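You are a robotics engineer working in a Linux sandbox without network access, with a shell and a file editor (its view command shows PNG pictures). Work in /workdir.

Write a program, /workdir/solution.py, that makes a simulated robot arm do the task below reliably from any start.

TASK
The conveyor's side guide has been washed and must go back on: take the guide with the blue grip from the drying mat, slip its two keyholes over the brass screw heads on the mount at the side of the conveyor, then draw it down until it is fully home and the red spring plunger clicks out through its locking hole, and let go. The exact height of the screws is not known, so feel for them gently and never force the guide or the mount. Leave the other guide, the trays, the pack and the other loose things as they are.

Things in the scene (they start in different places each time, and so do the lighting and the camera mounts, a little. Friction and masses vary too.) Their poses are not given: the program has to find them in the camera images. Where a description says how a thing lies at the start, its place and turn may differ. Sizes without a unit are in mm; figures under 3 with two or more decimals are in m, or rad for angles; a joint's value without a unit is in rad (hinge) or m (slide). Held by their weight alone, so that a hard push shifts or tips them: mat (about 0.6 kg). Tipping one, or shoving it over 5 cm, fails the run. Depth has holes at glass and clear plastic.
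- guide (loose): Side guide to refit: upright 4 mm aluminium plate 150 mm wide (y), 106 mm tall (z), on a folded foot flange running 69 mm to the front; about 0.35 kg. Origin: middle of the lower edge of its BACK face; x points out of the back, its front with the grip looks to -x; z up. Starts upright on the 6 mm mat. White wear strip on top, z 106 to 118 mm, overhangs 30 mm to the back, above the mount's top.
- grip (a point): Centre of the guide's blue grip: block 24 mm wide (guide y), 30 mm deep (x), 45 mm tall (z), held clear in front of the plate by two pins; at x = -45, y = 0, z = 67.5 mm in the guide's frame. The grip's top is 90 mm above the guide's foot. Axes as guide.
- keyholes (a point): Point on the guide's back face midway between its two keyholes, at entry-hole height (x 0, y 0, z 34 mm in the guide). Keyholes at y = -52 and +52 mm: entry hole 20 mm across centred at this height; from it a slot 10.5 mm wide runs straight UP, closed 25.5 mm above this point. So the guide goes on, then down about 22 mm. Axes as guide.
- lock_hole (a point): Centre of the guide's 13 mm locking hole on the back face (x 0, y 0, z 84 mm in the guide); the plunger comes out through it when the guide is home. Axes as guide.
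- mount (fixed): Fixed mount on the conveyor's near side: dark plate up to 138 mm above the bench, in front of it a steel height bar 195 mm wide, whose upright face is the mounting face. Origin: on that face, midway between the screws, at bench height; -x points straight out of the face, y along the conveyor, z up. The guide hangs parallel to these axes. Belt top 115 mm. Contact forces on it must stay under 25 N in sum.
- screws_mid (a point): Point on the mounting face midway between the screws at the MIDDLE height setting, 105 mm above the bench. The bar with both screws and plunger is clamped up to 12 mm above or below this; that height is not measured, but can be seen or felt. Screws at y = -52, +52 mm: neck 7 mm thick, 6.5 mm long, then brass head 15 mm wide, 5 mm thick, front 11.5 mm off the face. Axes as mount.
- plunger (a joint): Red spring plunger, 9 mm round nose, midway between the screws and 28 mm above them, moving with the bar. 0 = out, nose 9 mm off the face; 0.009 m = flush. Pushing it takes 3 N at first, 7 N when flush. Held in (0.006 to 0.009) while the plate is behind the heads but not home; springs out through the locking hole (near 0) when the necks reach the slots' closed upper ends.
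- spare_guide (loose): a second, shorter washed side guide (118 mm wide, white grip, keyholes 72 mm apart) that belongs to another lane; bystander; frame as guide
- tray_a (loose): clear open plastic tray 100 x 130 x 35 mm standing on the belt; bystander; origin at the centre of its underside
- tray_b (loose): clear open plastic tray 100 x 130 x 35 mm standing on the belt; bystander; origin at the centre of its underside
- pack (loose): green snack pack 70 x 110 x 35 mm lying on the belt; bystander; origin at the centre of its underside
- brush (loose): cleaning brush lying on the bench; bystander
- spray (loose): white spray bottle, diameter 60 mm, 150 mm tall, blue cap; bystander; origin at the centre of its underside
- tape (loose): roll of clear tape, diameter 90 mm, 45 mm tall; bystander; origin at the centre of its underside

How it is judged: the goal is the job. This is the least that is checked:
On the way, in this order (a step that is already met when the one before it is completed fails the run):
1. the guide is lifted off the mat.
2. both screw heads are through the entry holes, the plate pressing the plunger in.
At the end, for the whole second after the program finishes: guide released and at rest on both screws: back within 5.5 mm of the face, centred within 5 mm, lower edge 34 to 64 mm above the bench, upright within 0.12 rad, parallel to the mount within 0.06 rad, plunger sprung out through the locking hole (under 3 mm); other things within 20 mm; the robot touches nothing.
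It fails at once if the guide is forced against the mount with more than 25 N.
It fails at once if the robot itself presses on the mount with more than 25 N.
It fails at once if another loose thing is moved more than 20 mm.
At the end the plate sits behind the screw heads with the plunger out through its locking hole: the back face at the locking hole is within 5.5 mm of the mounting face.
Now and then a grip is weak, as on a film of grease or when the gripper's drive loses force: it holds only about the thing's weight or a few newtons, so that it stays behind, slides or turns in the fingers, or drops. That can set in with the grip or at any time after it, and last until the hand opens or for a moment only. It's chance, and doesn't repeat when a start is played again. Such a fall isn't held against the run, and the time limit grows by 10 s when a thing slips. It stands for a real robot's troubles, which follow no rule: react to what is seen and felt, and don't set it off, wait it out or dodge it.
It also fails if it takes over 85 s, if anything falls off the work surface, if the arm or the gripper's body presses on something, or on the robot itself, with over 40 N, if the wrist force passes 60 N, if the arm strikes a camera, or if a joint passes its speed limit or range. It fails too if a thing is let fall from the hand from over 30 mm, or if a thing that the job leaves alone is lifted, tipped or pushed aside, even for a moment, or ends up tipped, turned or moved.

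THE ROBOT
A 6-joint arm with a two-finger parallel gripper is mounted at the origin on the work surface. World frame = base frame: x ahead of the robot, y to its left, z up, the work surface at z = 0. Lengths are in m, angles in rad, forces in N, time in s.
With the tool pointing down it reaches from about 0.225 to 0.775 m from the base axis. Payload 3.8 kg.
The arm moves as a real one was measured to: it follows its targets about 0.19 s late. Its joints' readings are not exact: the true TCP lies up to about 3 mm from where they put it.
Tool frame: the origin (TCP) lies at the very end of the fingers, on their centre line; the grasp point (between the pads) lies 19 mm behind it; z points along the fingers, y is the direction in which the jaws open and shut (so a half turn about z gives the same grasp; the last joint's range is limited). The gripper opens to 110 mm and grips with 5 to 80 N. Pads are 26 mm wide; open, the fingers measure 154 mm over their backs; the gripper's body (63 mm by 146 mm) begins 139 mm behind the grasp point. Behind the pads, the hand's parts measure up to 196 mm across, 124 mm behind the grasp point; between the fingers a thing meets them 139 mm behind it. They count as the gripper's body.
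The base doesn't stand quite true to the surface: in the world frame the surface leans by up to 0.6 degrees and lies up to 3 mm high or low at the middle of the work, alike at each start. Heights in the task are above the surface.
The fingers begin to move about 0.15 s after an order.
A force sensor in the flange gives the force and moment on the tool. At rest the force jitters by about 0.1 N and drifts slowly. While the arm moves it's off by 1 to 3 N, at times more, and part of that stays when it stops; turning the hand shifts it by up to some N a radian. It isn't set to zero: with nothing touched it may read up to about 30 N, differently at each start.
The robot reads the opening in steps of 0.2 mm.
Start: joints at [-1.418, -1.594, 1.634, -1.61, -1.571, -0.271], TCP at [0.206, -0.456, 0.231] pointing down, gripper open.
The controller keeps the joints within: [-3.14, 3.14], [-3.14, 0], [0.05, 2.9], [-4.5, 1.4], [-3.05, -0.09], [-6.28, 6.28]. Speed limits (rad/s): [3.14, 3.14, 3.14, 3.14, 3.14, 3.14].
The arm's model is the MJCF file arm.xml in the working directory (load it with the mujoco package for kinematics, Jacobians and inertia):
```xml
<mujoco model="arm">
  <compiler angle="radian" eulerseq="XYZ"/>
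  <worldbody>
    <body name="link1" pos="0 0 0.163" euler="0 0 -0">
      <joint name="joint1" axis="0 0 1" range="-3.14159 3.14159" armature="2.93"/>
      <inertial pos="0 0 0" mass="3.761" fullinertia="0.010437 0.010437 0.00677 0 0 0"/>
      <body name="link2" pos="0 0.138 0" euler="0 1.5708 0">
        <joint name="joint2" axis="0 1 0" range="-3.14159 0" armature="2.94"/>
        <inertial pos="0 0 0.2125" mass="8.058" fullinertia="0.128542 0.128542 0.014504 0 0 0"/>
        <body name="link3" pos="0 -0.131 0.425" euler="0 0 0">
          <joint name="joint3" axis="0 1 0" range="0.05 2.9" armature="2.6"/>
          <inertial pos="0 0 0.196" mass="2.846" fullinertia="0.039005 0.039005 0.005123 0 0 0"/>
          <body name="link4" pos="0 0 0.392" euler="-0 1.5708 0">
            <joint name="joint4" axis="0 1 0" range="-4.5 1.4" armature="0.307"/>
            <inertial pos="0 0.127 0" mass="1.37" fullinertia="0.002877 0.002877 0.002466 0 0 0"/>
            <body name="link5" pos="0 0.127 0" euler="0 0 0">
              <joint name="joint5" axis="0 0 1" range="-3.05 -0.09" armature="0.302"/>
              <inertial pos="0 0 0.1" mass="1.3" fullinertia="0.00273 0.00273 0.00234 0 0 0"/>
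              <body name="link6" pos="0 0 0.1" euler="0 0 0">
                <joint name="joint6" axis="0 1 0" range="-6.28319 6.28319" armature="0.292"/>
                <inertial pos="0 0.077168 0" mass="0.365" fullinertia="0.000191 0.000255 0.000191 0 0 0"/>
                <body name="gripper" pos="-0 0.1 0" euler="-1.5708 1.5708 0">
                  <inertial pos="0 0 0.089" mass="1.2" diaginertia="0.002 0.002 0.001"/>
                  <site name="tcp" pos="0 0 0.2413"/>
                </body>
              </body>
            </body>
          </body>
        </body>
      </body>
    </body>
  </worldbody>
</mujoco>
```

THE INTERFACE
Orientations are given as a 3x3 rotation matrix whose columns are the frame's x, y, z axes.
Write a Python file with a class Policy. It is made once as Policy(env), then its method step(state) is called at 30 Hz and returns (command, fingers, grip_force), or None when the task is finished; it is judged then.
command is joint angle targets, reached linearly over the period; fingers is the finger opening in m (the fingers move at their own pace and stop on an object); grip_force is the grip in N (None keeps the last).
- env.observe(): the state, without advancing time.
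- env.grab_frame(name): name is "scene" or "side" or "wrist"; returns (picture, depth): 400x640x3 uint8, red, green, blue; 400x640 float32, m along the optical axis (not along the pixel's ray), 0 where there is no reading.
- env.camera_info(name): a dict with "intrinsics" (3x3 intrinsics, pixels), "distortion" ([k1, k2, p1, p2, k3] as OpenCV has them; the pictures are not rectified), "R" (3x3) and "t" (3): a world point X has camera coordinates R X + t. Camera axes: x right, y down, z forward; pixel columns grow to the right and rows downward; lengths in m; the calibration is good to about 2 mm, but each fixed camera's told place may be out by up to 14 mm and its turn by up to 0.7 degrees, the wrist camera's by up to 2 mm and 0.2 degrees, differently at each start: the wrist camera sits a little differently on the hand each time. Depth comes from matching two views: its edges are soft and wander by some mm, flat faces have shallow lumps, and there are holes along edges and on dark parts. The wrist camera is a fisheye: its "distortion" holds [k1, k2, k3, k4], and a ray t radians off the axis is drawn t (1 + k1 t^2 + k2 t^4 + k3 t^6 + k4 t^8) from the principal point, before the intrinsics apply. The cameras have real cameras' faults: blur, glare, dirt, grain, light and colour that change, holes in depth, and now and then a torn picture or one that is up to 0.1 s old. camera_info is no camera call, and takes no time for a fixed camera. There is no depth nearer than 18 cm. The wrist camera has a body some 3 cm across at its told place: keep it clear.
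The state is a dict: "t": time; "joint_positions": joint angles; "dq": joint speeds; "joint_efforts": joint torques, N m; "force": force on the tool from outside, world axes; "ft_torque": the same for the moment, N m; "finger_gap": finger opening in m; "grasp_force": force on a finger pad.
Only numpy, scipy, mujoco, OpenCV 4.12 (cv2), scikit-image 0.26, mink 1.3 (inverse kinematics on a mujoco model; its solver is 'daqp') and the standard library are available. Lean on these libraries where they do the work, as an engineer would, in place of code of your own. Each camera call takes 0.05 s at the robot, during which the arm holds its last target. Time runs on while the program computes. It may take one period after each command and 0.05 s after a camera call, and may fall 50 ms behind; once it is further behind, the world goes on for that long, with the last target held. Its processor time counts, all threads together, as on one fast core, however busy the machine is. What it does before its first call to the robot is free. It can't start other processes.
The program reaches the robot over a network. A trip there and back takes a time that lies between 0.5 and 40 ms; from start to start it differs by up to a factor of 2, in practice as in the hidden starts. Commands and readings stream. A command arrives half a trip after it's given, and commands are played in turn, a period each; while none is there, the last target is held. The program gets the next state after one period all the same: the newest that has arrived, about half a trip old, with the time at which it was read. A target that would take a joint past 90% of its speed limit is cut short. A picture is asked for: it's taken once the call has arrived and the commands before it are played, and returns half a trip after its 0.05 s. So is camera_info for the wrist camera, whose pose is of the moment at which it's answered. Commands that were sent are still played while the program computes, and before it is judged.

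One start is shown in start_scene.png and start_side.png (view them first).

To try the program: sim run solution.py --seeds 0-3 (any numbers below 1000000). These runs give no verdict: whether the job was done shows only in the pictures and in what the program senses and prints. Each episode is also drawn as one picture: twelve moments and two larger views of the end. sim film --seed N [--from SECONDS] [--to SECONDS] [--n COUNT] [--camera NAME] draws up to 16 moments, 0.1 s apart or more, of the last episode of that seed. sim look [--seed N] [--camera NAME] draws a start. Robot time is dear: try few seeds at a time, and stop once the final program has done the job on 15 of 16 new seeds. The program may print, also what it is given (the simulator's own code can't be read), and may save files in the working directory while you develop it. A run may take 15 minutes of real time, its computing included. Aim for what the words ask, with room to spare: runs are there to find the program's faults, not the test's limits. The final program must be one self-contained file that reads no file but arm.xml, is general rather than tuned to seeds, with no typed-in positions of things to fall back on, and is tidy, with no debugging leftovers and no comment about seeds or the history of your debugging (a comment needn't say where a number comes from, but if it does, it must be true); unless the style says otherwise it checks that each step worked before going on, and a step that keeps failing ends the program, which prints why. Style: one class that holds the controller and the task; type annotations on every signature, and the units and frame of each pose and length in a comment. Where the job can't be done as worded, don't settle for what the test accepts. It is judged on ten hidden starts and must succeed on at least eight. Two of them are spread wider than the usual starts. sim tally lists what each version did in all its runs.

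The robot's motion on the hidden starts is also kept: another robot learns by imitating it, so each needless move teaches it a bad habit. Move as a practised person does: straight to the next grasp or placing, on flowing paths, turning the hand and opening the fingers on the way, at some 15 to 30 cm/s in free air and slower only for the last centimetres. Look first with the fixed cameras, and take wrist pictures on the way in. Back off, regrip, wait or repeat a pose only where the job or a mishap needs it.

View /workdir/start_scene.png

View /workdir/start_side.png

```bash
cd /workdir; ls -la; sim --help; sim run --help; sim look --help; sim film --help; nproc; python -V
```

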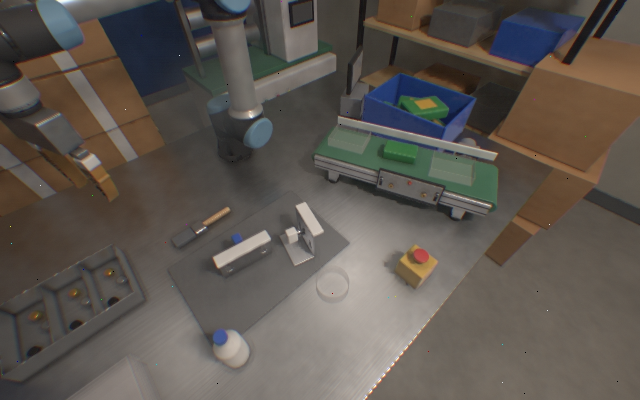

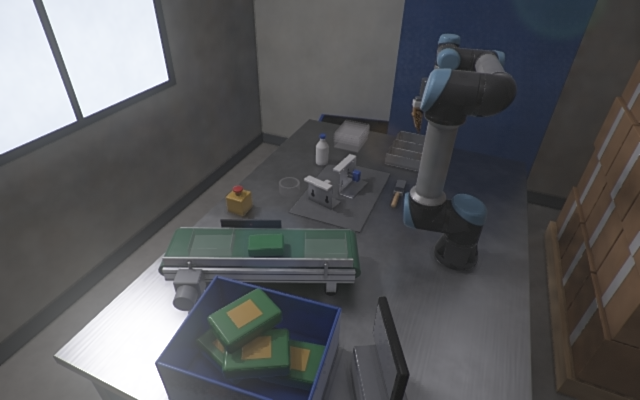

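```text
total 556
drwxr-xr-x  3 agent agent   4096 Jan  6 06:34 .
drwxr-xr-x 23 root  root    4096 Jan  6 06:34 ..
-rw-r--r--  1 agent agent   1907 Jan  1  1970 arm.xml
drwxr-xr-x  2 agent agent   4096 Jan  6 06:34 pics
-rw-r--r--  1 agent agent 309946 Jan  1  1970 start_scene.png
-rw-r--r--  1 agent agent 239223 Jan  1  1970 start_side.png
usage: sim [-h] {run,look,film,tally} ...

positional arguments:
  {run,look,film,tally}

options:
  -h, --help            show this help message and exit
usage: sim run [-h] [--seeds SEEDS] [--film] program

positional arguments:
  program

options:
  -h, --help     show this help message and exit
  --seeds SEEDS
  --film
usage: sim look [-h] [--seed SEED] [--camera CAMERA]

options:
  -h, --help       show this help message and exit
  --seed SEED
  --camera CAMERA
usage: sim film [-h] [--seed SEED] [--from START] [--to STOP] [--n N]
                [--camera CAMERA]

options:
  -h, --help       show this help message and exit
  --seed SEED
  --from START
  --to STOP
  --n N
  --camera CAMERA
4
Python 3.13.15
```

```bash
cd /workdir; mkdir -p dev data; cat > dev/cap.py <<'E'
import numpy as np, pickle, time, os
class Policy:
    def __init__(s, env):
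        s.env=env
    def step(s, st):
        e=s.env; d={'st':st}
        for n in ['scene','side','wrist']:
            d[n]=[e.grab_frame(n) for _ in range(3)]; d[n+'_info']=e.camera_info(n)
        k=len([f for f in os.listdir('/workdir/data') if f.startswith('cap')])
        fn='/workdir/data/cap_%d.pkl'%int(time.time()*1000)
        pickle.dump(d,open(fn,'wb')); print(fn, st, e.observe()['t'])
        for n in ['scene','side','wrist']: print(n,d[n+'_info'])
        return None
E
time sim run dev/cap.py --seeds 0-5; ls data pics
```

```text
seed 0: ran (2.05 s)
  peaks (forces smoothed over 0.04 s; joint_speed as a share of its limit): {'wrist_N': 0.03, 'joint_speed': 0.0}
  printed:
    /workdir/data/cap_1799217287394.pkl {'t': 0.0, 'joint_positions': array([-1.418328, -1.59432 ,  1.63386 , -1.610292, -1.5708  , -0.27138 ]), 'dq': array([ 0.0010311 , -0.00103283, -0.0026817 , -0.00125171, -0.00260322,
            0.00026551]), 'joint_efforts': array([-1.06629694e-01, -2.33437871e+01, -2.45737704e+01, -2.82619498e+00,
           -1.87003575e-02,  3.61077260e-03]), 'force': array([  3.90547851,   7.39964331, -12.38759652]), 'ft_torque': array([ 0.26758735, -0.25317312, -0.06630403]), 'grasp_force': 0.0, 'finger_gap': 0.110504} 0.7333
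    scene {'intrinsics': array([[275.22222222,   0.        , 319.5       ],
           [  0.        , 275.22222222, 199.5       ],
           [  0.        ,   0.        ,   1.        ]]), 'distortion': array([-0.0033,  0.0014,  0.    ,  0.    ,  0.    ]), 'R': array([[ 0.66836539,  0.74379753,  0.00727539],
           [ 0.56297639, -0.49944119, -0.65849532],
           [-0.48615356,  0.44421135, -0.75254966]]), 't': array([-0.36551167, -0.20063028,  1.16728219])}
    side {'intrinsics': array([[391.42,   0.  , 319.06],
           [  0.  , 390.97, 198.53],
           [  0.  ,   0.  ,   1.  ]]), 'distortion': array([-0.05472,  0.0615 ,  0.0004 ,  0.00075, -0.02051]), 'R': array([[-0.92141999, -0.38827346,  0.01513018],
           [-0.2411104 ,  0.54078132, -0.80586682],
           [ 0.30471458, -0.74618985, -0.59190349]]), 't': array([0.48897666, 0.18672686, 1.36462038])}
    wrist {'intrinsics': array([[213.93,   0.  , 331.07],
           [  0.  , 214.31, 203.52],
           [  0.  ,   0.  ,   1.  ]]), 'distortion': array([-0.01835, -0.00654,  0.00138, -0.0001 ]), 'R': array([[-0.91150695, -0.4112834 ,  0.00102366],
           [-0.40257017,  0.89270037,  0.2025421 ],
           [-0.08421602,  0.18420644, -0.97927302]]), 't': array([-0.00343608,  0.46332345,  0.55814283])}
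seed 1: ran (2.15 s)
  peaks (forces smoothed over 0.04 s; joint_speed as a share of its limit): {'wrist_N': 0.03, 'joint_speed': 0.0}
  printed:
    /workdir/data/cap_1799217287245.pkl {'t': 0.0, 'joint_positions': array([-1.418292, -1.594284,  1.633812, -1.610328, -1.570788, -0.271284]), 'dq': array([-0.00072493,  0.00020506, -0.00230717, -0.00030053,  0.00228328,
            0.00248123]), 'joint_efforts': array([-1.04680902e-01, -2.33555714e+01, -2.45693226e+01, -2.82486039e+00,
           -8.76974781e-03,  8.38477972e-03]), 'force': array([ 1.07245463, -7.13036183, -3.19636162]), 'ft_torque': array([-0.08414795, -0.00807305, -0.00206619]), 'grasp_force': 0.0, 'finger_gap': 0.110504} 0.8333
    scene {'intrinsics': array([[275.22222222,   0.        , 319.5       ],
           [  0.        , 275.22222222, 199.5       ],
           [  0.        ,   0.        ,   1.        ]]), 'distortion': array([-0.0033,  0.0014,  0.    ,  0.    ,  0.    ]), 'R': array([[ 0.68832909,  0.72525596,  0.01438261],
           [ 0.53197192, -0.49120825, -0.68972482],
           [-0.49316218,  0.48240881, -0.72392873]]), 't': array([-0.3857132 , -0.19023291,  1.14459596])}
    side {'intrinsics': array([[391.42,   0.  , 319.06],
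           [  0.  , 390.97, 198.53],
           [  0.  ,   0.  ,   1.  ]]), 'distortion': array([-0.05472,  0.0615 ,  0.0004 ,  0.00075, -0.02051]), 'R': array([[-0.93296385, -0.3594685 , -0.01899628],
           [-0.19875172,  0.5584021 , -0.80540974],
           [ 0.30012699, -0.74764263, -0.59241395]]), 't': array([0.49533482, 0.16822845, 1.38635875])}
    wrist {'intrinsics': array([[213.93,   0.  , 331.07],
           [  0.  , 214.31, 203.52],
           [  0.  ,   0.  ,   1.  ]]), 'distortion': array([-0.01835, -0.00654,  0.00138, -0.0001 ]), 'R': array([[-0.9115069 , -0.4112835 ,  0.0010236 ],
           [-0.40257028,  0.8927003 ,  0.20254222],
           [-0.08421604,  0.18420656, -0.979273  ]]), 't': array([-0.00343678,  0.46332373,  0.55814125])}
seed 2: ran (2.03 s)
  peaks (forces smoothed over 0.04 s; joint_speed as a share of its limit): {'wrist_N': 0.03, 'joint_speed': 0.0}
  printed:
    /workdir/data/cap_1799217286532.pkl {'t': 0.0, 'joint_positions': array([-1.418244, -1.594284,  1.633824, -1.610292, -1.570824, -0.271248]), 'dq': array([-0.0010416 , -0.0013804 ,  0.00147612,  0.00072137,  0.00105284,
           -0.0016017 ]), 'joint_efforts': array([-1.06597410e-01, -2.33634930e+01, -2.45741216e+01, -2.82637413e+00,
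           -1.78849212e-02, -6.45730482e-03]), 'force': array([ -0.29295635,  -2.65457193, -10.65094371]), 'ft_torque': array([-0.02781475,  0.15417842, -0.03688558]), 'grasp_force': 0.0, 'finger_gap': 0.110504} 0.725
    scene {'intrinsics': array([[275.22222222,   0.        , 319.5       ],
           [  0.        , 275.22222222, 199.5       ],
           [  0.        ,   0.        ,   1.        ]]), 'distortion': array([-0.0033,  0.0014,  0.    ,  0.    ,  0.    ]), 'R': array([[ 0.65596767,  0.75475976, -0.00664165],
           [ 0.5662811 , -0.49793899, -0.65679714],
           [-0.49903119,  0.42707665, -0.75403807]]), 't': array([-0.36054793, -0.22217825,  1.16072201])}
    side {'intrinsics': array([[391.42,   0.  , 319.06],
           [  0.  , 390.97, 198.53],
           [  0.  ,   0.  ,   1.  ]]), 'distortion': array([-0.05472,  0.0615 ,  0.0004 ,  0.00075, -0.02051]), 'R': array([[-0.92167256, -0.38790228, -0.00717702],
           [-0.22534822,  0.55031235, -0.80397419],
           [ 0.31581302, -0.73938362, -0.59462089]]), 't': array([0.51698828, 0.19143589, 1.39880506])}
    wrist {'intrinsics': array([[213.93,   0.  , 331.07],
           [  0.  , 214.31, 203.52],
           [  0.  ,   0.  ,   1.  ]]), 'distortion': array([-0.01835, -0.00654,  0.00138, -0.0001 ]), 'R': array([[-0.91150715, -0.41128296,  0.00102363],
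           [-0.40256975,  0.89270056,  0.20254213],
           [-0.08421592,  0.18420652, -0.97927302]]), 't': array([-0.00343729,  0.46332647,  0.55814002])}
seed 3: ran (2.15 s)
  peaks (forces smoothed over 0.04 s; joint_speed as a share of its limit): {'wrist_N': 0.03, 'joint_speed': 0.0}
  printed:
    /workdir/data/cap_1799217286724.pkl {'t': 0.0, 'joint_positions': array([-1.41828 , -1.594284,  1.633788, -1.610292, -1.57074 , -0.271296]), 'dq': array([-0.0014598 ,  0.00102619,  0.0001392 ,  0.00122686, -0.0009875 ,
           -0.00100537]), 'joint_efforts': array([-1.14118954e-01, -2.33768020e+01, -2.45761462e+01, -2.81629197e+00,
           -1.36442080e-02, -1.27264182e-03]), 'force': array([3.515799  , 0.04311212, 0.44015079]), 'ft_torque': array([-8.57108337e-05, -4.35678406e-02, -2.53459843e-02]), 'grasp_force': 0.0, 'finger_gap': 0.110504} 0.8333
    scene {'intrinsics': array([[275.22222222,   0.        , 319.5       ],
           [  0.        , 275.22222222, 199.5       ],
           [  0.        ,   0.        ,   1.        ]]), 'distortion': array([-0.0033,  0.0014,  0.    ,  0.    ,  0.    ]), 'R': array([[ 0.66062126,  0.75071866, -0.00101896],
           [ 0.56559844, -0.4986098 , -0.65687645],
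           [-0.49363747,  0.43337023, -0.75399754]]), 't': array([-0.36133004, -0.22832066,  1.16591391])}
    side {'intrinsics': array([[391.42,   0.  , 319.06],
           [  0.  , 390.97, 198.53],
           [  0.  ,   0.  ,   1.  ]]), 'distortion': array([-0.05472,  0.0615 ,  0.0004 ,  0.00075, -0.02051]), 'R': array([[-0.92662205, -0.37595784,  0.00522385],
           [-0.21549503,  0.51964221, -0.82676107],
           [ 0.30811277, -0.76722075, -0.56252897]]), 't': array([0.47786599, 0.21078923, 1.39273928])}
    wrist {'intrinsics': array([[213.93,   0.  , 331.07],
           [  0.  , 214.31, 203.52],
           [  0.  ,   0.  ,   1.  ]]), 'distortion': array([-0.01835, -0.00654,  0.00138, -0.0001 ]), 'R': array([[-0.9115069 , -0.4112835 ,  0.0010236 ],
           [-0.40257028,  0.8927003 ,  0.20254222],
           [-0.08421604,  0.18420656, -0.979273  ]]), 't': array([-0.0034365 ,  0.46332423,  0.55814204])}
seed 4: ran (2.04 s)
  peaks (forces smoothed over 0.04 s; joint_speed as a share of its limit): {'wrist_N': 0.03, 'joint_speed': 0.0}
  printed:
    /workdir/data/cap_1799217300260.pkl {'t': 0.0, 'joint_positions': array([-1.41828 , -1.594284,  1.633824, -1.610268, -1.570788, -0.271308]), 'dq': array([-0.00051627,  0.00035874, -0.000861  , -0.00132834, -0.00165789,
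            0.00086956]), 'joint_efforts': array([-1.08164653e-01, -2.33704657e+01, -2.45761864e+01, -2.82281036e+00,
           -2.59218130e-02, -4.90160963e-03]), 'force': array([-8.81495634, -0.78934342, -2.63645701]), 'ft_torque': array([-0.00755329,  0.29289869, -0.05383905]), 'grasp_force': 0.0, 'finger_gap': 0.110504} 0.7333
    scene {'intrinsics': array([[275.22222222,   0.        , 319.5       ],
           [  0.        , 275.22222222, 199.5       ],
           [  0.        ,   0.        ,   1.        ]]), 'distortion': array([-0.0033,  0.0014,  0.    ,  0.    ,  0.    ]), 'R': array([[ 0.65003324,  0.75987169, -0.007198  ],
           [ 0.55226473, -0.47889965, -0.68239197],
           [-0.52197746,  0.43960226, -0.73095102]]), 't': array([-0.35866601, -0.17317522,  1.17109517])}
    side {'intrinsics': array([[391.42,   0.  , 319.06],
           [  0.  , 390.97, 198.53],
           [  0.  ,   0.  ,   1.  ]]), 'distortion': array([-0.05472,  0.0615 ,  0.0004 ,  0.00075, -0.02051]), 'R': array([[-0.93445548, -0.35606978,  0.0026963 ],
           [-0.2179276 ,  0.56589942, -0.79515118],
           [ 0.28160347, -0.74362098, -0.60640525]]), 't': array([0.47419849, 0.18343986, 1.37927895])}
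    wrist {'intrinsics': array([[213.93,   0.  , 331.07],
           [  0.  , 214.31, 203.52],
           [  0.  ,   0.  ,   1.  ]]), 'distortion': array([-0.01835, -0.00654,  0.00138, -0.0001 ]), 'R': array([[-0.91150693, -0.41128343,  0.00102361],
           [-0.40257021,  0.89270033,  0.2025422 ],
           [-0.08421603,  0.18420655, -0.979273  ]]), 't': array([-0.00343679,  0.463323  ,  0.55814102])}
seed 5: ran (2.11 s)
  peaks (forces smoothed over 0.04 s; joint_speed as a share of its limit): {'wrist_N': 0.03, 'joint_speed': 0.0}
  printed:
    /workdir/data/cap_1799217300260.pkl {'t': 0.0, 'joint_positions': array([-1.41828 , -1.59432 ,  1.633812, -1.610352, -1.570776, -0.271344]), 'dq': array([ 0.00045129,  0.00243742, -0.00137672, -0.00246132,  0.00029679,
            0.00022559]), 'joint_efforts': array([-1.07275741e-01, -2.33869363e+01, -2.45851876e+01, -2.81866832e+00,
           -2.83337891e-02,  4.19995336e-03]), 'force': array([ 1.64889928, -8.68731207, -1.7146827 ]), 'ft_torque': array([-0.47991117, -0.14026619,  0.24346258]), 'grasp_force': 0.0, 'finger_gap': 0.110504} 0.7917
    scene {'intrinsics': array([[275.22222222,   0.        , 319.5       ],
           [  0.        , 275.22222222, 199.5       ],
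           [  0.        ,   0.        ,   1.        ]]), 'distortion': array([-0.0033,  0.0014,  0.    ,  0.    ,  0.    ]), 'R': array([[ 0.67279007,  0.7397234 ,  0.01275972],
           [ 0.55822515, -0.49624505, -0.66492521],
           [-0.48552879,  0.45447788, -0.74680095]]), 't': array([-0.37650973, -0.21113736,  1.16114775])}
    side {'intrinsics': array([[391.42,   0.  , 319.06],
           [  0.  , 390.97, 198.53],
           [  0.  ,   0.  ,   1.  ]]), 'distortion': array([-0.05472,  0.0615 ,  0.0004 ,  0.00075, -0.02051]), 'R': array([[-0.92907992, -0.36866043, -0.02999977],
           [-0.19288863,  0.55211575, -0.81114868],
           [ 0.31560176, -0.74783534, -0.58407006]]), 't': array([0.49483927, 0.18643118, 1.38668687])}
    wrist {'intrinsics': array([[213.93,   0.  , 331.07],
           [  0.  , 214.31, 203.52],
           [  0.  ,   0.  ,   1.  ]]), 'distortion': array([-0.01835, -0.00654,  0.00138, -0.0001 ]), 'R': array([[-0.91150695, -0.4112834 ,  0.00102358],
           [-0.4025702 ,  0.89270039,  0.20254196],
           [-0.0842159 ,  0.18420634, -0.97927305]]), 't': array([-0.00343696,  0.46332641,  0.55814097])}
6 run
data:
cap_1799217286532.pkl
cap_1799217286724.pkl
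cap_1799217287245.pkl
cap_1799217287394.pkl
cap_1799217300260.pkl

pics:

real	0m33.114s
user	0m0.073s
sys	0m0.001s
```

```bash
cd /workdir; cat > dev/v.py <<'E'
import numpy as np,pickle,glob,cv2,mujoco
fs=sorted(glob.glob('data/cap*'))
rows=[]
for f in fs:
    d=pickle.load(open(f,'rb'))
    im,de=d['scene'][0]
    rows.append(cv2.resize(im[110:360,160:520],None,fx=2,fy=2,interpolation=cv2.INTER_CUBIC))
    for n in ['scene','side','wrist']:
        i=d[n+'_info'];print(n,-i['R'].T@i['t'])
dd=de[110:360,160:520]; rows.append(cv2.resize(cv2.applyColorMap(np.clip((dd-.6)*400,0,255).astype('u1'),cv2.COLORMAP_TURBO),None,fx=2,fy=2,interpolation=0))
cv2.imwrite('pics/a.png',np.vstack([np.hstack(rows[i:i+2]) for i in (0,2,4)])[...,::-1])
im,de=d['wrist'][0]
cv2.imwrite('pics/b.png',np.hstack([im[...,::-1],cv2.applyColorMap(np.clip((de)*300,0,255).astype('u1'),cv2.COLORMAP_TURBO)]))
m=mujoco.MjModel.from_xml_path('arm.xml');D=mujoco.MjData(m);D.qpos[:]=d['st']['joint_positions'];mujoco.mj_kinematics(m,D)
R=D.site_xmat[0].reshape(3,3);p=D.site_xpos[0];print(R,p)
i=d['wrist_info'];print(R.T@(-i['R'].T@i['t']-p),R.T@i['R'].T)
E
python dev/v.py
```

View /workdir/pics/a.png

View /workdir/pics/b.png

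```text
scene [ 0.94155961 -0.33422141  0.72690791]
side [0.07787279 1.12944495 0.98937866]
wrist [ 0.23039238 -0.51783852  0.45273185]
scene [ 0.94337891 -0.34785809  0.72874958]
side [0.05910444 1.13866096 0.95523222]
wrist [ 0.23039268 -0.51783647  0.45273423]
scene [ 0.93116762 -0.36586634  0.7029451 ]
side [0.07948149 1.12061904 0.96620061]
wrist [ 0.23039216 -0.517836    0.45273356]
scene [ 0.92472386 -0.34685635  0.74898295]
side [0.07975493 1.10714413 0.95080223]
wrist [ 0.23039276 -0.51783572  0.45273522]
scene [ 0.93494485 -0.35397878  0.73155985]
side [0.05806487 1.11650952 0.97599075]
wrist [ 0.23039294 -0.51783834  0.45273289]
[[-4.11278879e-01  9.11509562e-01  3.19964906e-05]
 [ 9.11509561e-01  4.11278880e-01 -5.10740737e-05]
 [-5.97139874e-05  8.15941928e-06 -9.99999998e-01]] [ 0.20563761 -0.45576715  0.23110981]
[-0.06677307 -0.00296204 -0.22161912] [[-5.25813498e-06  9.79261467e-01  2.02600539e-01]
 [-9.99999468e-01  2.03882705e-04 -1.01141196e-03]
 [-1.03174351e-03 -2.02600436e-01  9.79260945e-01]]
```

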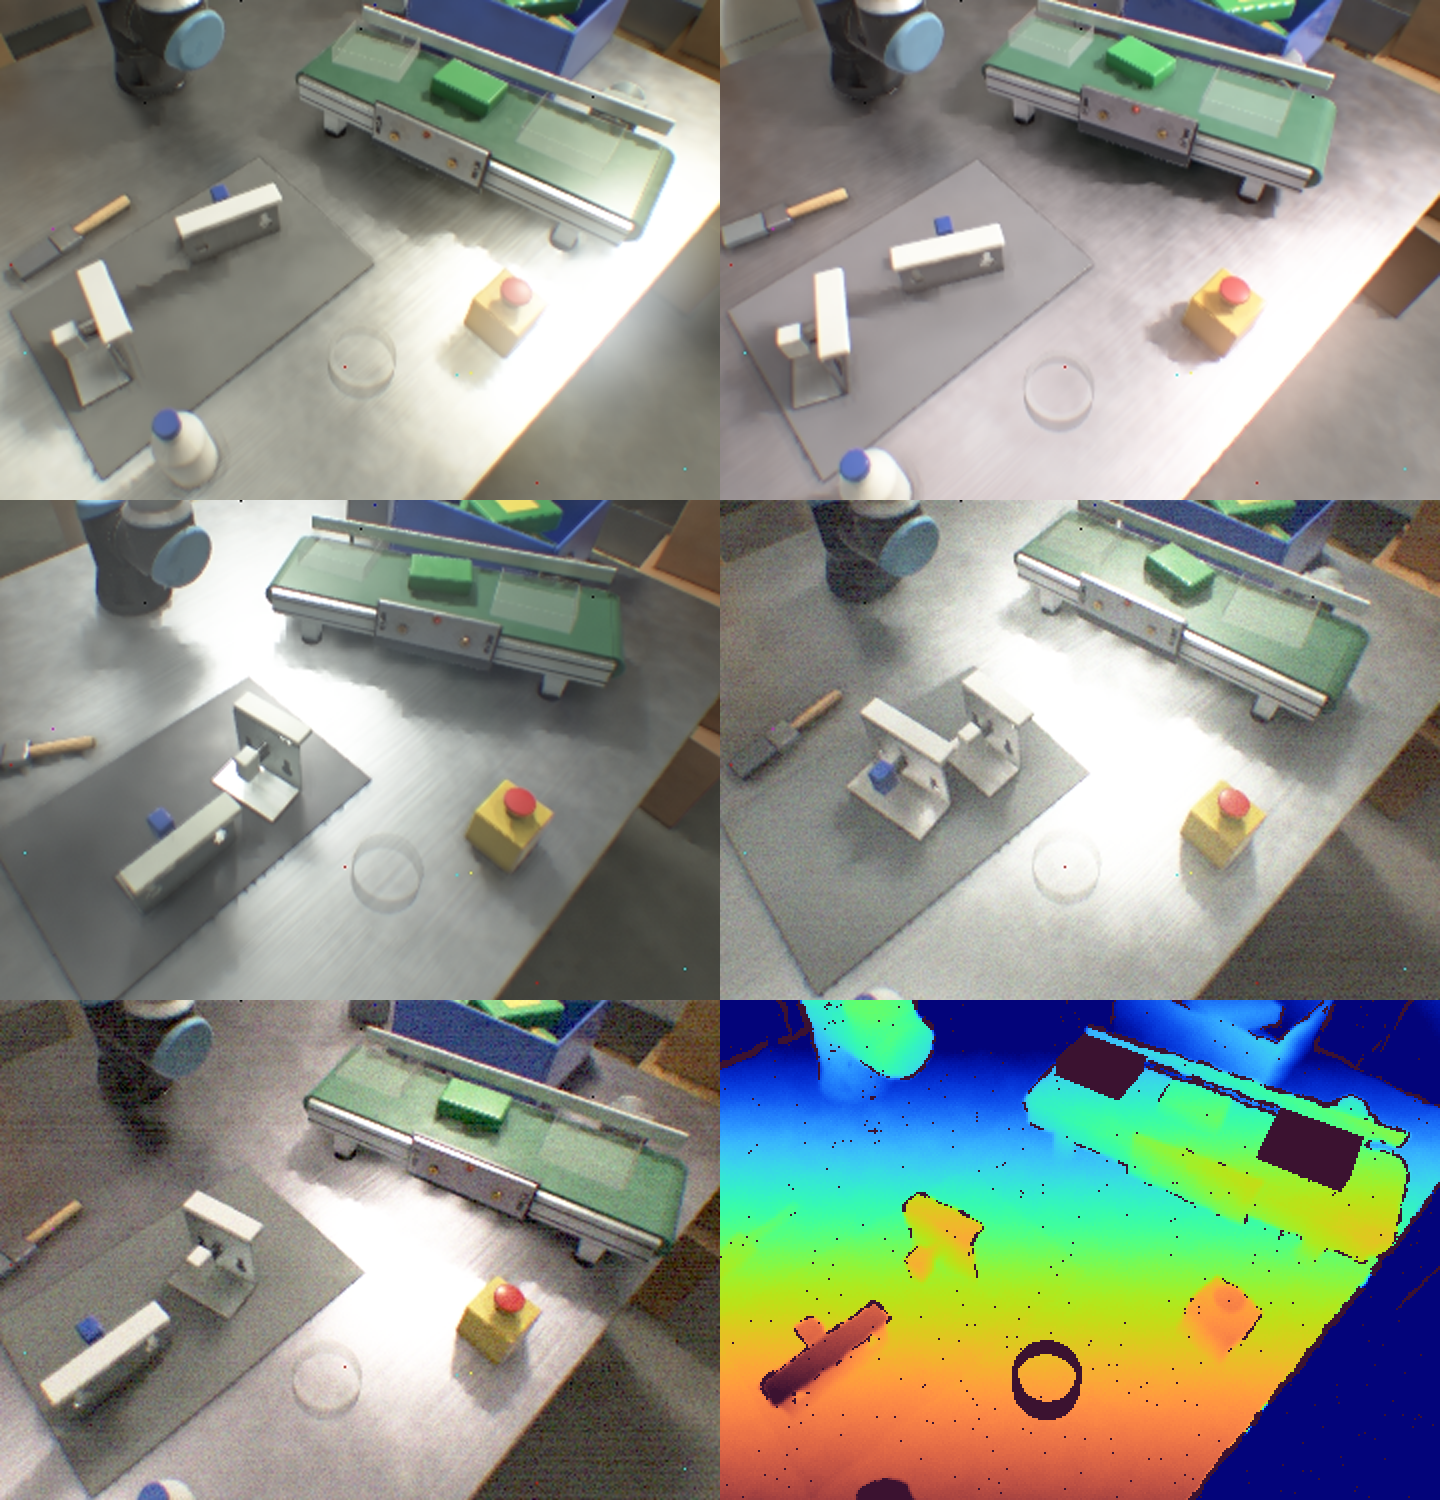

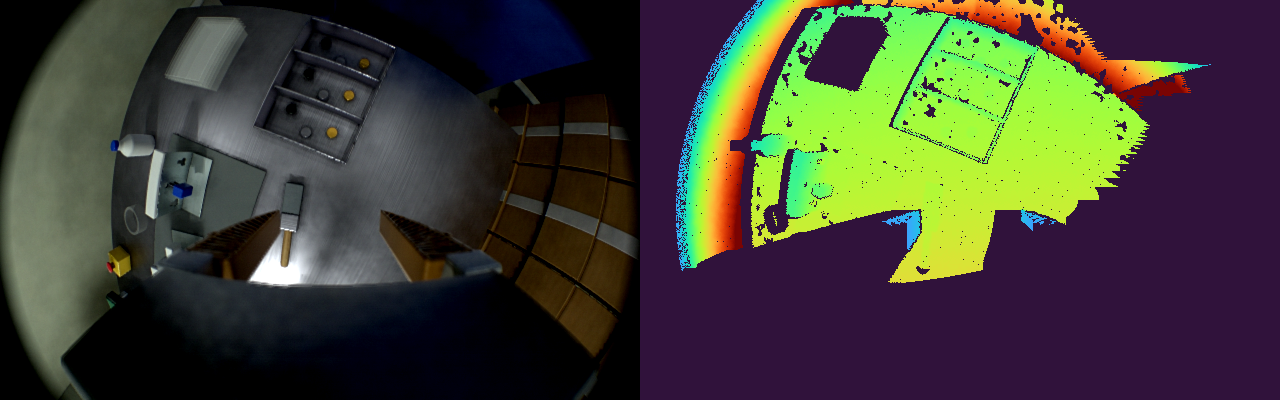

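```bash
cd /workdir; cat > dev/v2.py <<'E'
import numpy as np,pickle,glob,cv2
fs=sorted(glob.glob('data/cap*'))
def cloud(de,i):
    u,v=np.meshgrid(np.arange(640.),np.arange(400.))
    n=cv2.undistortPoints(np.stack([u,v],-1).reshape(-1,1,2),i['intrinsics'],i['distortion']).reshape(400,640,2)
    P=np.dstack([n,np.ones((400,640))])*de[...,None]
    return (P-i['t'])@i['R']
rows=[]
for f in fs[:4]:
  d=pickle.load(open(f,'rb'));r=[]
  for n in ['scene','side']:
    im,de=d[n][0];P=cloud(de,d[n+'_info']);ok=(de>0)&(P[...,2]<.25)&(P[...,2]>-.03)
    p=P[ok];c=im[ok];o=np.argsort(p[:,2]);p=p[o];c=c[o]
    A=np.zeros((400,600,3),'u1');H=A.copy()
    col=cv2.applyColorMap(np.clip(p[:,2]*1500+20,0,255).astype('u1')[None],cv2.COLORMAP_TURBO)[0]
    a=((p[:,1]+.6)*500).astype(int);b=((p[:,0]-.1)*500).astype(int);k=(a>0)&(a<598)&(b>0)&(b<398)
    for i in (0,1):
      for j in (0,1):A[b[k]+i,a[k]+j]=c[k][:,::-1];H[b[k]+i,a[k]+j]=col[k]
    r+=[A,H] if n=='scene' else [H]
  rows.append(np.hstack(r))
cv2.imwrite('pics/a.png',np.vstack(rows))
E
python dev/v2.py
```

View /workdir/pics/a.png

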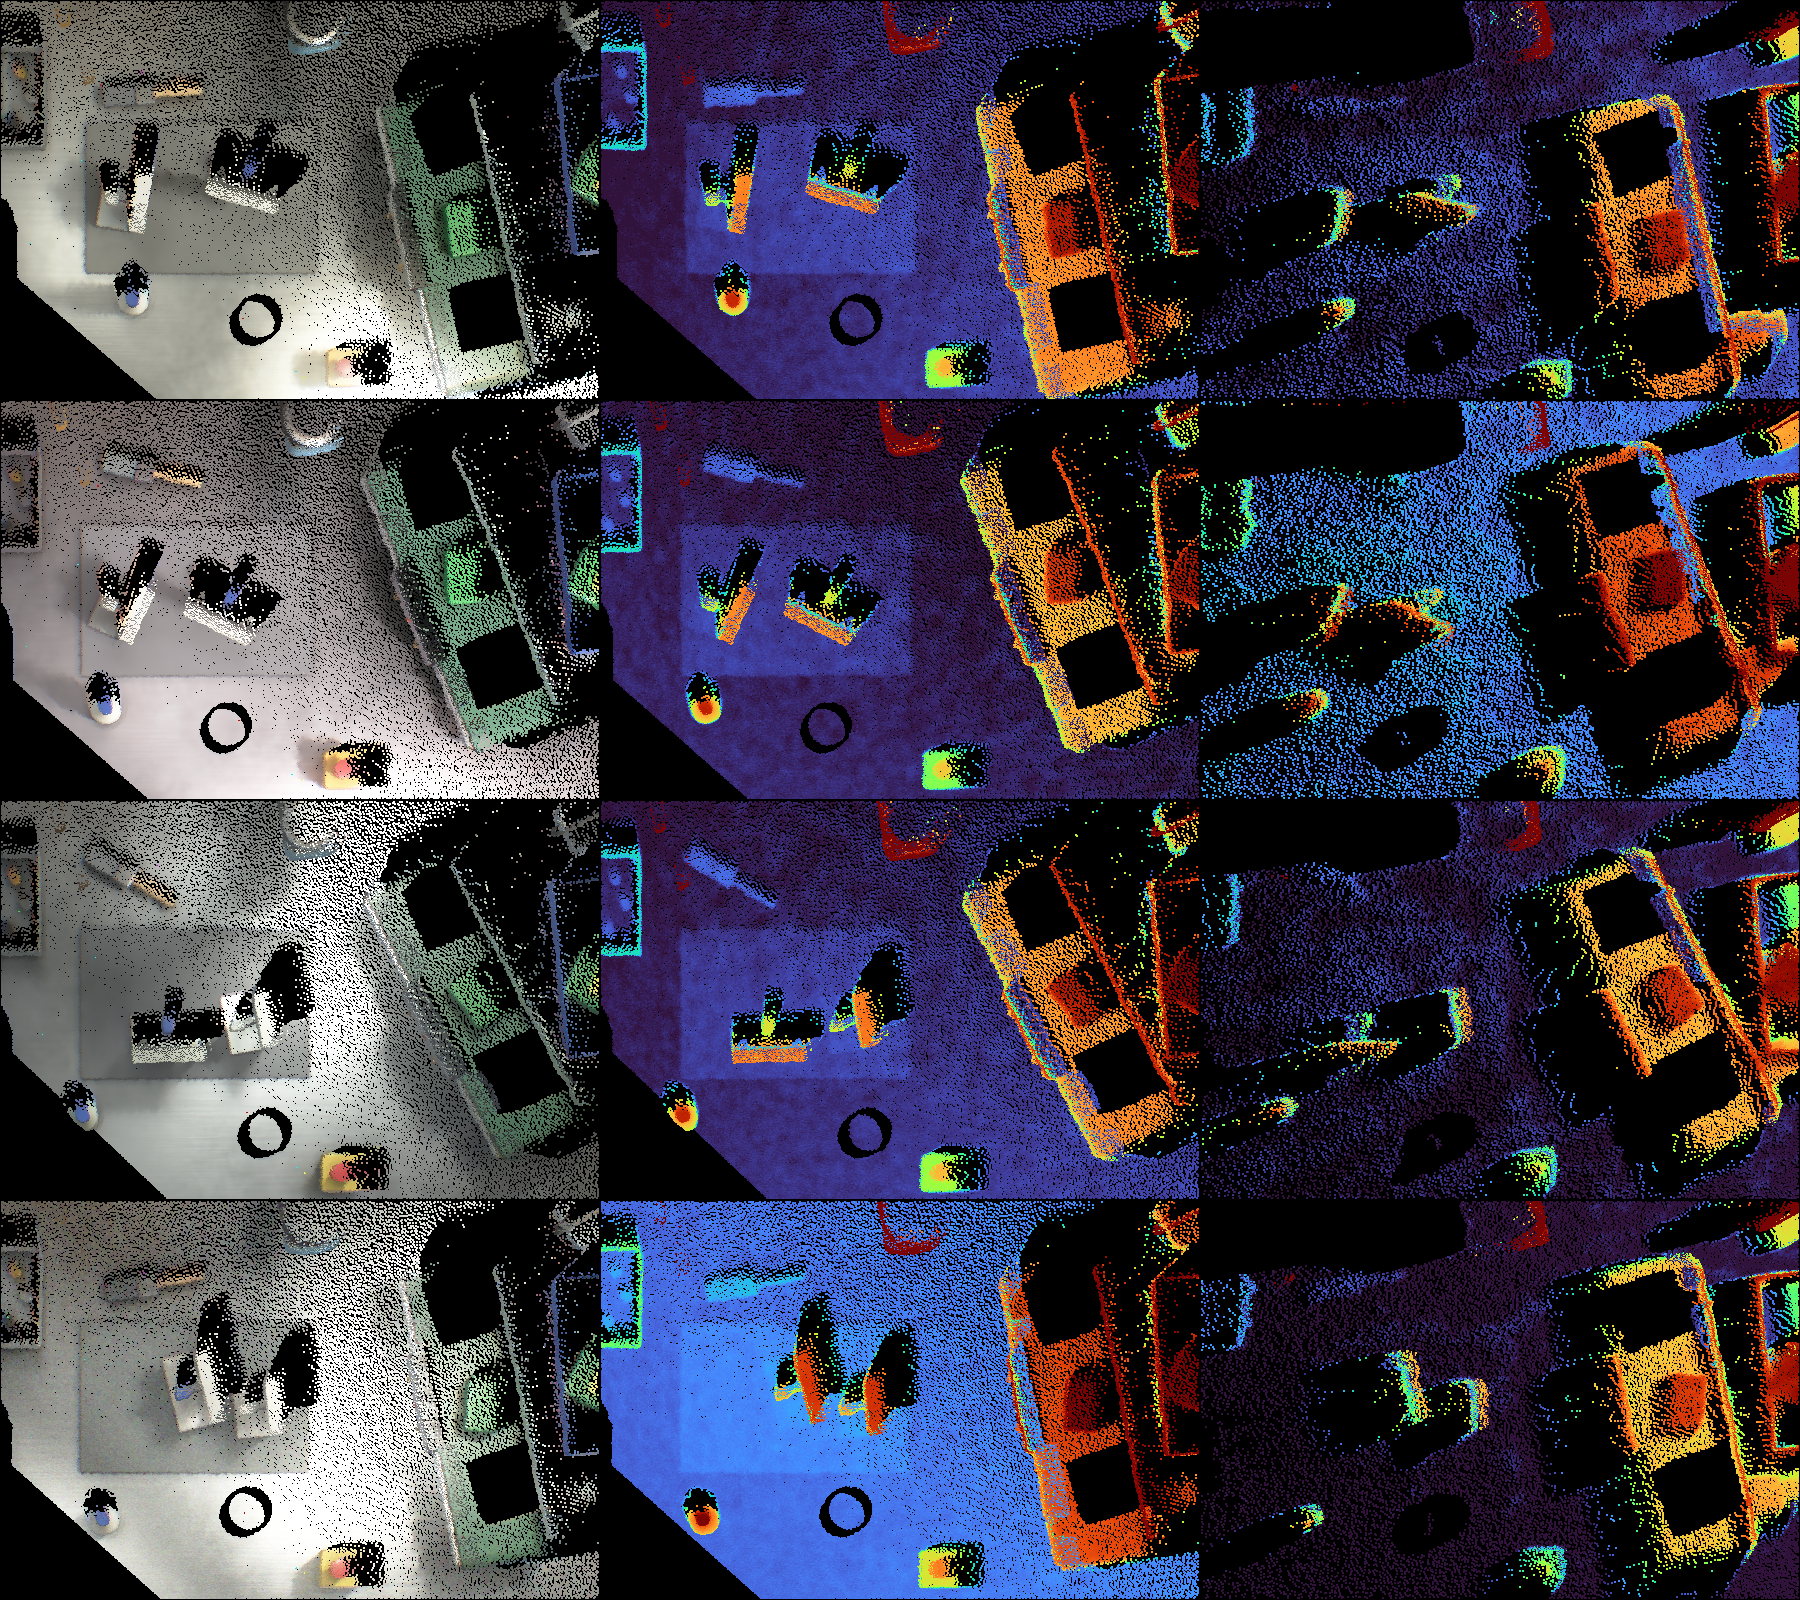

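```bash
cd /workdir; cat > dev/coarse.py <<'E'
import numpy as np,cv2
from scipy import ndimage
def cloud(de,i):
    u,v=np.meshgrid(np.arange(640.),np.arange(400.))
    n=cv2.undistortPoints(np.stack([u,v],-1).reshape(-1,1,2),i['intrinsics'],i['distortion']).reshape(400,640,2)
    P=np.dstack([n,np.ones((400,640))])*de[...,None]
    return (P-i['t'])@i['R']
def coarse(im,de,i,dbg=False):
    P=cloud(de,i); r=np.hypot(P[...,0],P[...,1]); ok=(de>0)&(r>.25)&(r<.9)&(P[...,0]>.15)
    p=P[ok&(abs(P[...,2])<.04)][::7]; A=np.c_[p[:,:2],np.ones(len(p))]; k=np.ones(len(p),bool)
    for tol in (.012,.006,.004,.003,.003):
        c=np.linalg.lstsq(A[k],p[k,2],rcond=None)[0]; k=abs(A@c-p[:,2])<tol
    H=P[...,2]-P[...,:2]@c[:2]-c[2]
    f=cv2.GaussianBlur(im,(0,0),.8).astype(float); R,G,B=f.transpose(2,0,1); S=f.sum(2)+30
    lab,n=ndimage.label(ok&((B-np.maximum(R,G))/S>.1)&(H>.05)&(H<.11))
    out=None
    for j in range(1,n+1):
        b=P[lab==j]
        if len(b)<15 or len(b)>600: continue
        g=np.median(b,0)
        m=ok&(abs(H-.124)<.008)&(np.linalg.norm(P[...,:2]-g[:2],axis=2)<.12)
        l2,n2=ndimage.label(m)
        for q in range(1,n2+1):
            s=P[l2==q][:,:2]
            if len(s)<100: continue
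            w,V=np.linalg.eigh(np.cov(s.T)); cen=s.mean(0); x=V[:,0]*np.sign(V[:,0]@(cen-g[:2]))
            if dbg:print('guide',len(b),len(s),np.sqrt(12*w),(cen-g[:2])@x,(cen-g[:2])@V[:,1],cen,np.degrees(np.arctan2(x[1],x[0])))
            if abs(np.sqrt(12*w[1])-.15)<.02 and abs((cen-g[:2])@V[:,1])<.015: out=(cen-.013*x,np.arctan2(x[1],x[0]))
    belt=ok&((G-np.maximum(R,B))/S>.03)&(abs(H-.115)<.006)
    l,n=ndimage.label(ndimage.binary_dilation(belt,iterations=2)); belt&=l==np.argmax(np.bincount(l[belt]))
    s=P[belt][:,:2]; (cx,cy),(w,h),a=cv2.minAreaRect(s.astype('f4')); a=np.radians(a)+(np.pi/2 if w>h else 0)
    x=np.array([np.cos(a),np.sin(a)]); cen=np.array([cx,cy]); x*=np.sign(x@(cen-out[0])); y=np.array([-x[1],x[0]])
    X=(P[...,:2]-cen)@x;Y=(P[...,:2]-cen)@y
    m=ok&(X<-min(w,h)/2+.015)&(X>-min(w,h)/2-.05)&(abs(Y)<.2)&(H>.123)&(H<.145)
    if dbg:print('belt',w,h,cen,np.degrees(np.arctan2(x[1],x[0])),np.percentile(X[m],[10,50,90]),np.percentile(Y[m],[2,50,98]),c)
    return out,(cen+x*np.percentile(X[m],20)+y*np.mean(np.percentile(Y[m],[2,98])),np.arctan2(x[1],x[0]))
if __name__=='__main__':
    import glob,pickle
    for f in sorted(glob.glob('data/cap*')):
        d=pickle.load(open(f,'rb'));print(coarse(*d['scene'][0],d['scene_info'],True))
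E
python dev/coarse.py
```

```text
guide 408 139 [0.08637027 0.18113882] 0.03295914949767386 -0.0165484919863194 [0.2781318  0.76837452] -51.28398744976775
guide 43 441 [0.02993717 0.14186635] 0.061161842967653625 -0.0012801755868970936 [ 0.49500568 -0.12031623] -16.772051225431458
belt 0.4846487045288086 0.17923013865947723 [0.53553361 0.30127233] 102.44685554504395 [-0.11288733 -0.10951976 -0.0924254 ] [-0.12075098 -0.02972585  0.07105414] [ 0.00136807  0.01248346 -0.00631709]
((array([ 0.48255869, -0.11656489]), np.float64(-0.29272751619692866)), (array([0.5839474 , 0.19721691]), np.float64(1.7880349375760267)))
guide 377 132 [0.09092728 0.17730415] 0.027882848334679182 -0.02233364693111858 [0.27935035 0.76521853] -54.10163898773599
guide 316 173 [0.00986716 0.2058221 ] 0.0006538354723490076 -0.020107114899753437 [0.36612522 0.51706521] -83.11632050393031
guide 57 484 [0.02993683 0.14007062] 0.06000276824142014 -0.002784311905375153 [ 0.54637382 -0.16875599] -26.339266898013825
belt 0.5897232890129089 0.1799662709236145 [0.49368992 0.3212097 ] 111.802490234375 [-0.11392001 -0.11139784 -0.09597532] [-0.09989611 -0.00691448  0.09414608] [ 0.0037942  -0.0024754  -0.01228942]
((array([ 0.53472345, -0.16298808]), np.float64(-0.4597069299318947)), (array([0.53842652, 0.21711518]), np.float64(1.9513215665186505)))
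guide 310 139 [0.08138514 0.17921522] 0.0336893998311682 -0.019113443603215038 [0.29087705 0.75611007] -51.762676356070315
guide 152 138 [0.00846546 0.18900981] 0.001298489020961058 -0.030963819413982987 [0.35514984 0.50847473] -84.59795749215534
guide 80 764 [0.03028768 0.14453393] 0.05547101503667921 -0.001762680726034114 [ 0.60906571 -0.2662083 ] 2.2923044509771957
belt 0.5748547911643982 0.21697896718978882 [0.5019989  0.35952979] 118.1445541381836 [-0.13209163 -0.12940861 -0.11482992] [-0.10374419 -0.01139247  0.08879695] [ 0.0041416   0.00689876 -0.00828664]
((array([ 0.59607611, -0.26672827]), np.float64(0.040008260127673015)), (array([0.57054077, 0.24724626]), np.float64(2.0620114630119954)))
guide 340 107 [0.01800473 0.13999169] 0.004508351295718755 -0.050527461151873426 [0.30157783 0.776404  ] -80.74958517147795
guide 48 132 [0.00951251 0.16760557] 0.0017416953693436133 -0.035803182181225315 [0.34006224 0.51011942] 92.52497653298617
guide 74 448 [0.0289911  0.14111828] 0.05544337986110897 -0.004080098351999026 [ 0.47907826 -0.18311157] 104.33181795679674
belt 0.36160287261009216 0.1777937412261963 [0.63891935 0.37618446] 100.66742992401123 [-0.11953856 -0.1163795  -0.1014404 ] [0.05930181 0.12626094 0.19601419] [-0.00573719  0.0094776   0.01564566]
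((array([ 0.48229624, -0.19570699]), np.float64(1.8209337379374462)), (array([0.53541851, 0.23601854]), np.float64(1.756978101694661)))
guide 349 138 [0.08460989 0.17428257] 0.029391324014903804 -0.02016792123399669 [0.28205657 0.75382094] -53.550236431603665
guide 101 780 [0.03041384 0.14024031] 0.05611135079710918 -0.00309464772106568 [ 0.57281716 -0.3482855 ] 2.3261842054836794
belt 0.4997155964374542 0.1811855584383011 [0.58904058 0.30075952] 105.72003555297852 [-0.11291403 -0.10799392 -0.09271249] [-0.15184252 -0.06493286  0.0396317 ] [-0.00372118 -0.00354114  0.00213518]
((array([ 0.55982787, -0.34881315]), np.float64(0.04059957339357854)), (array([0.67335226, 0.20829243]), np.float64(1.8451627057249391)))
```

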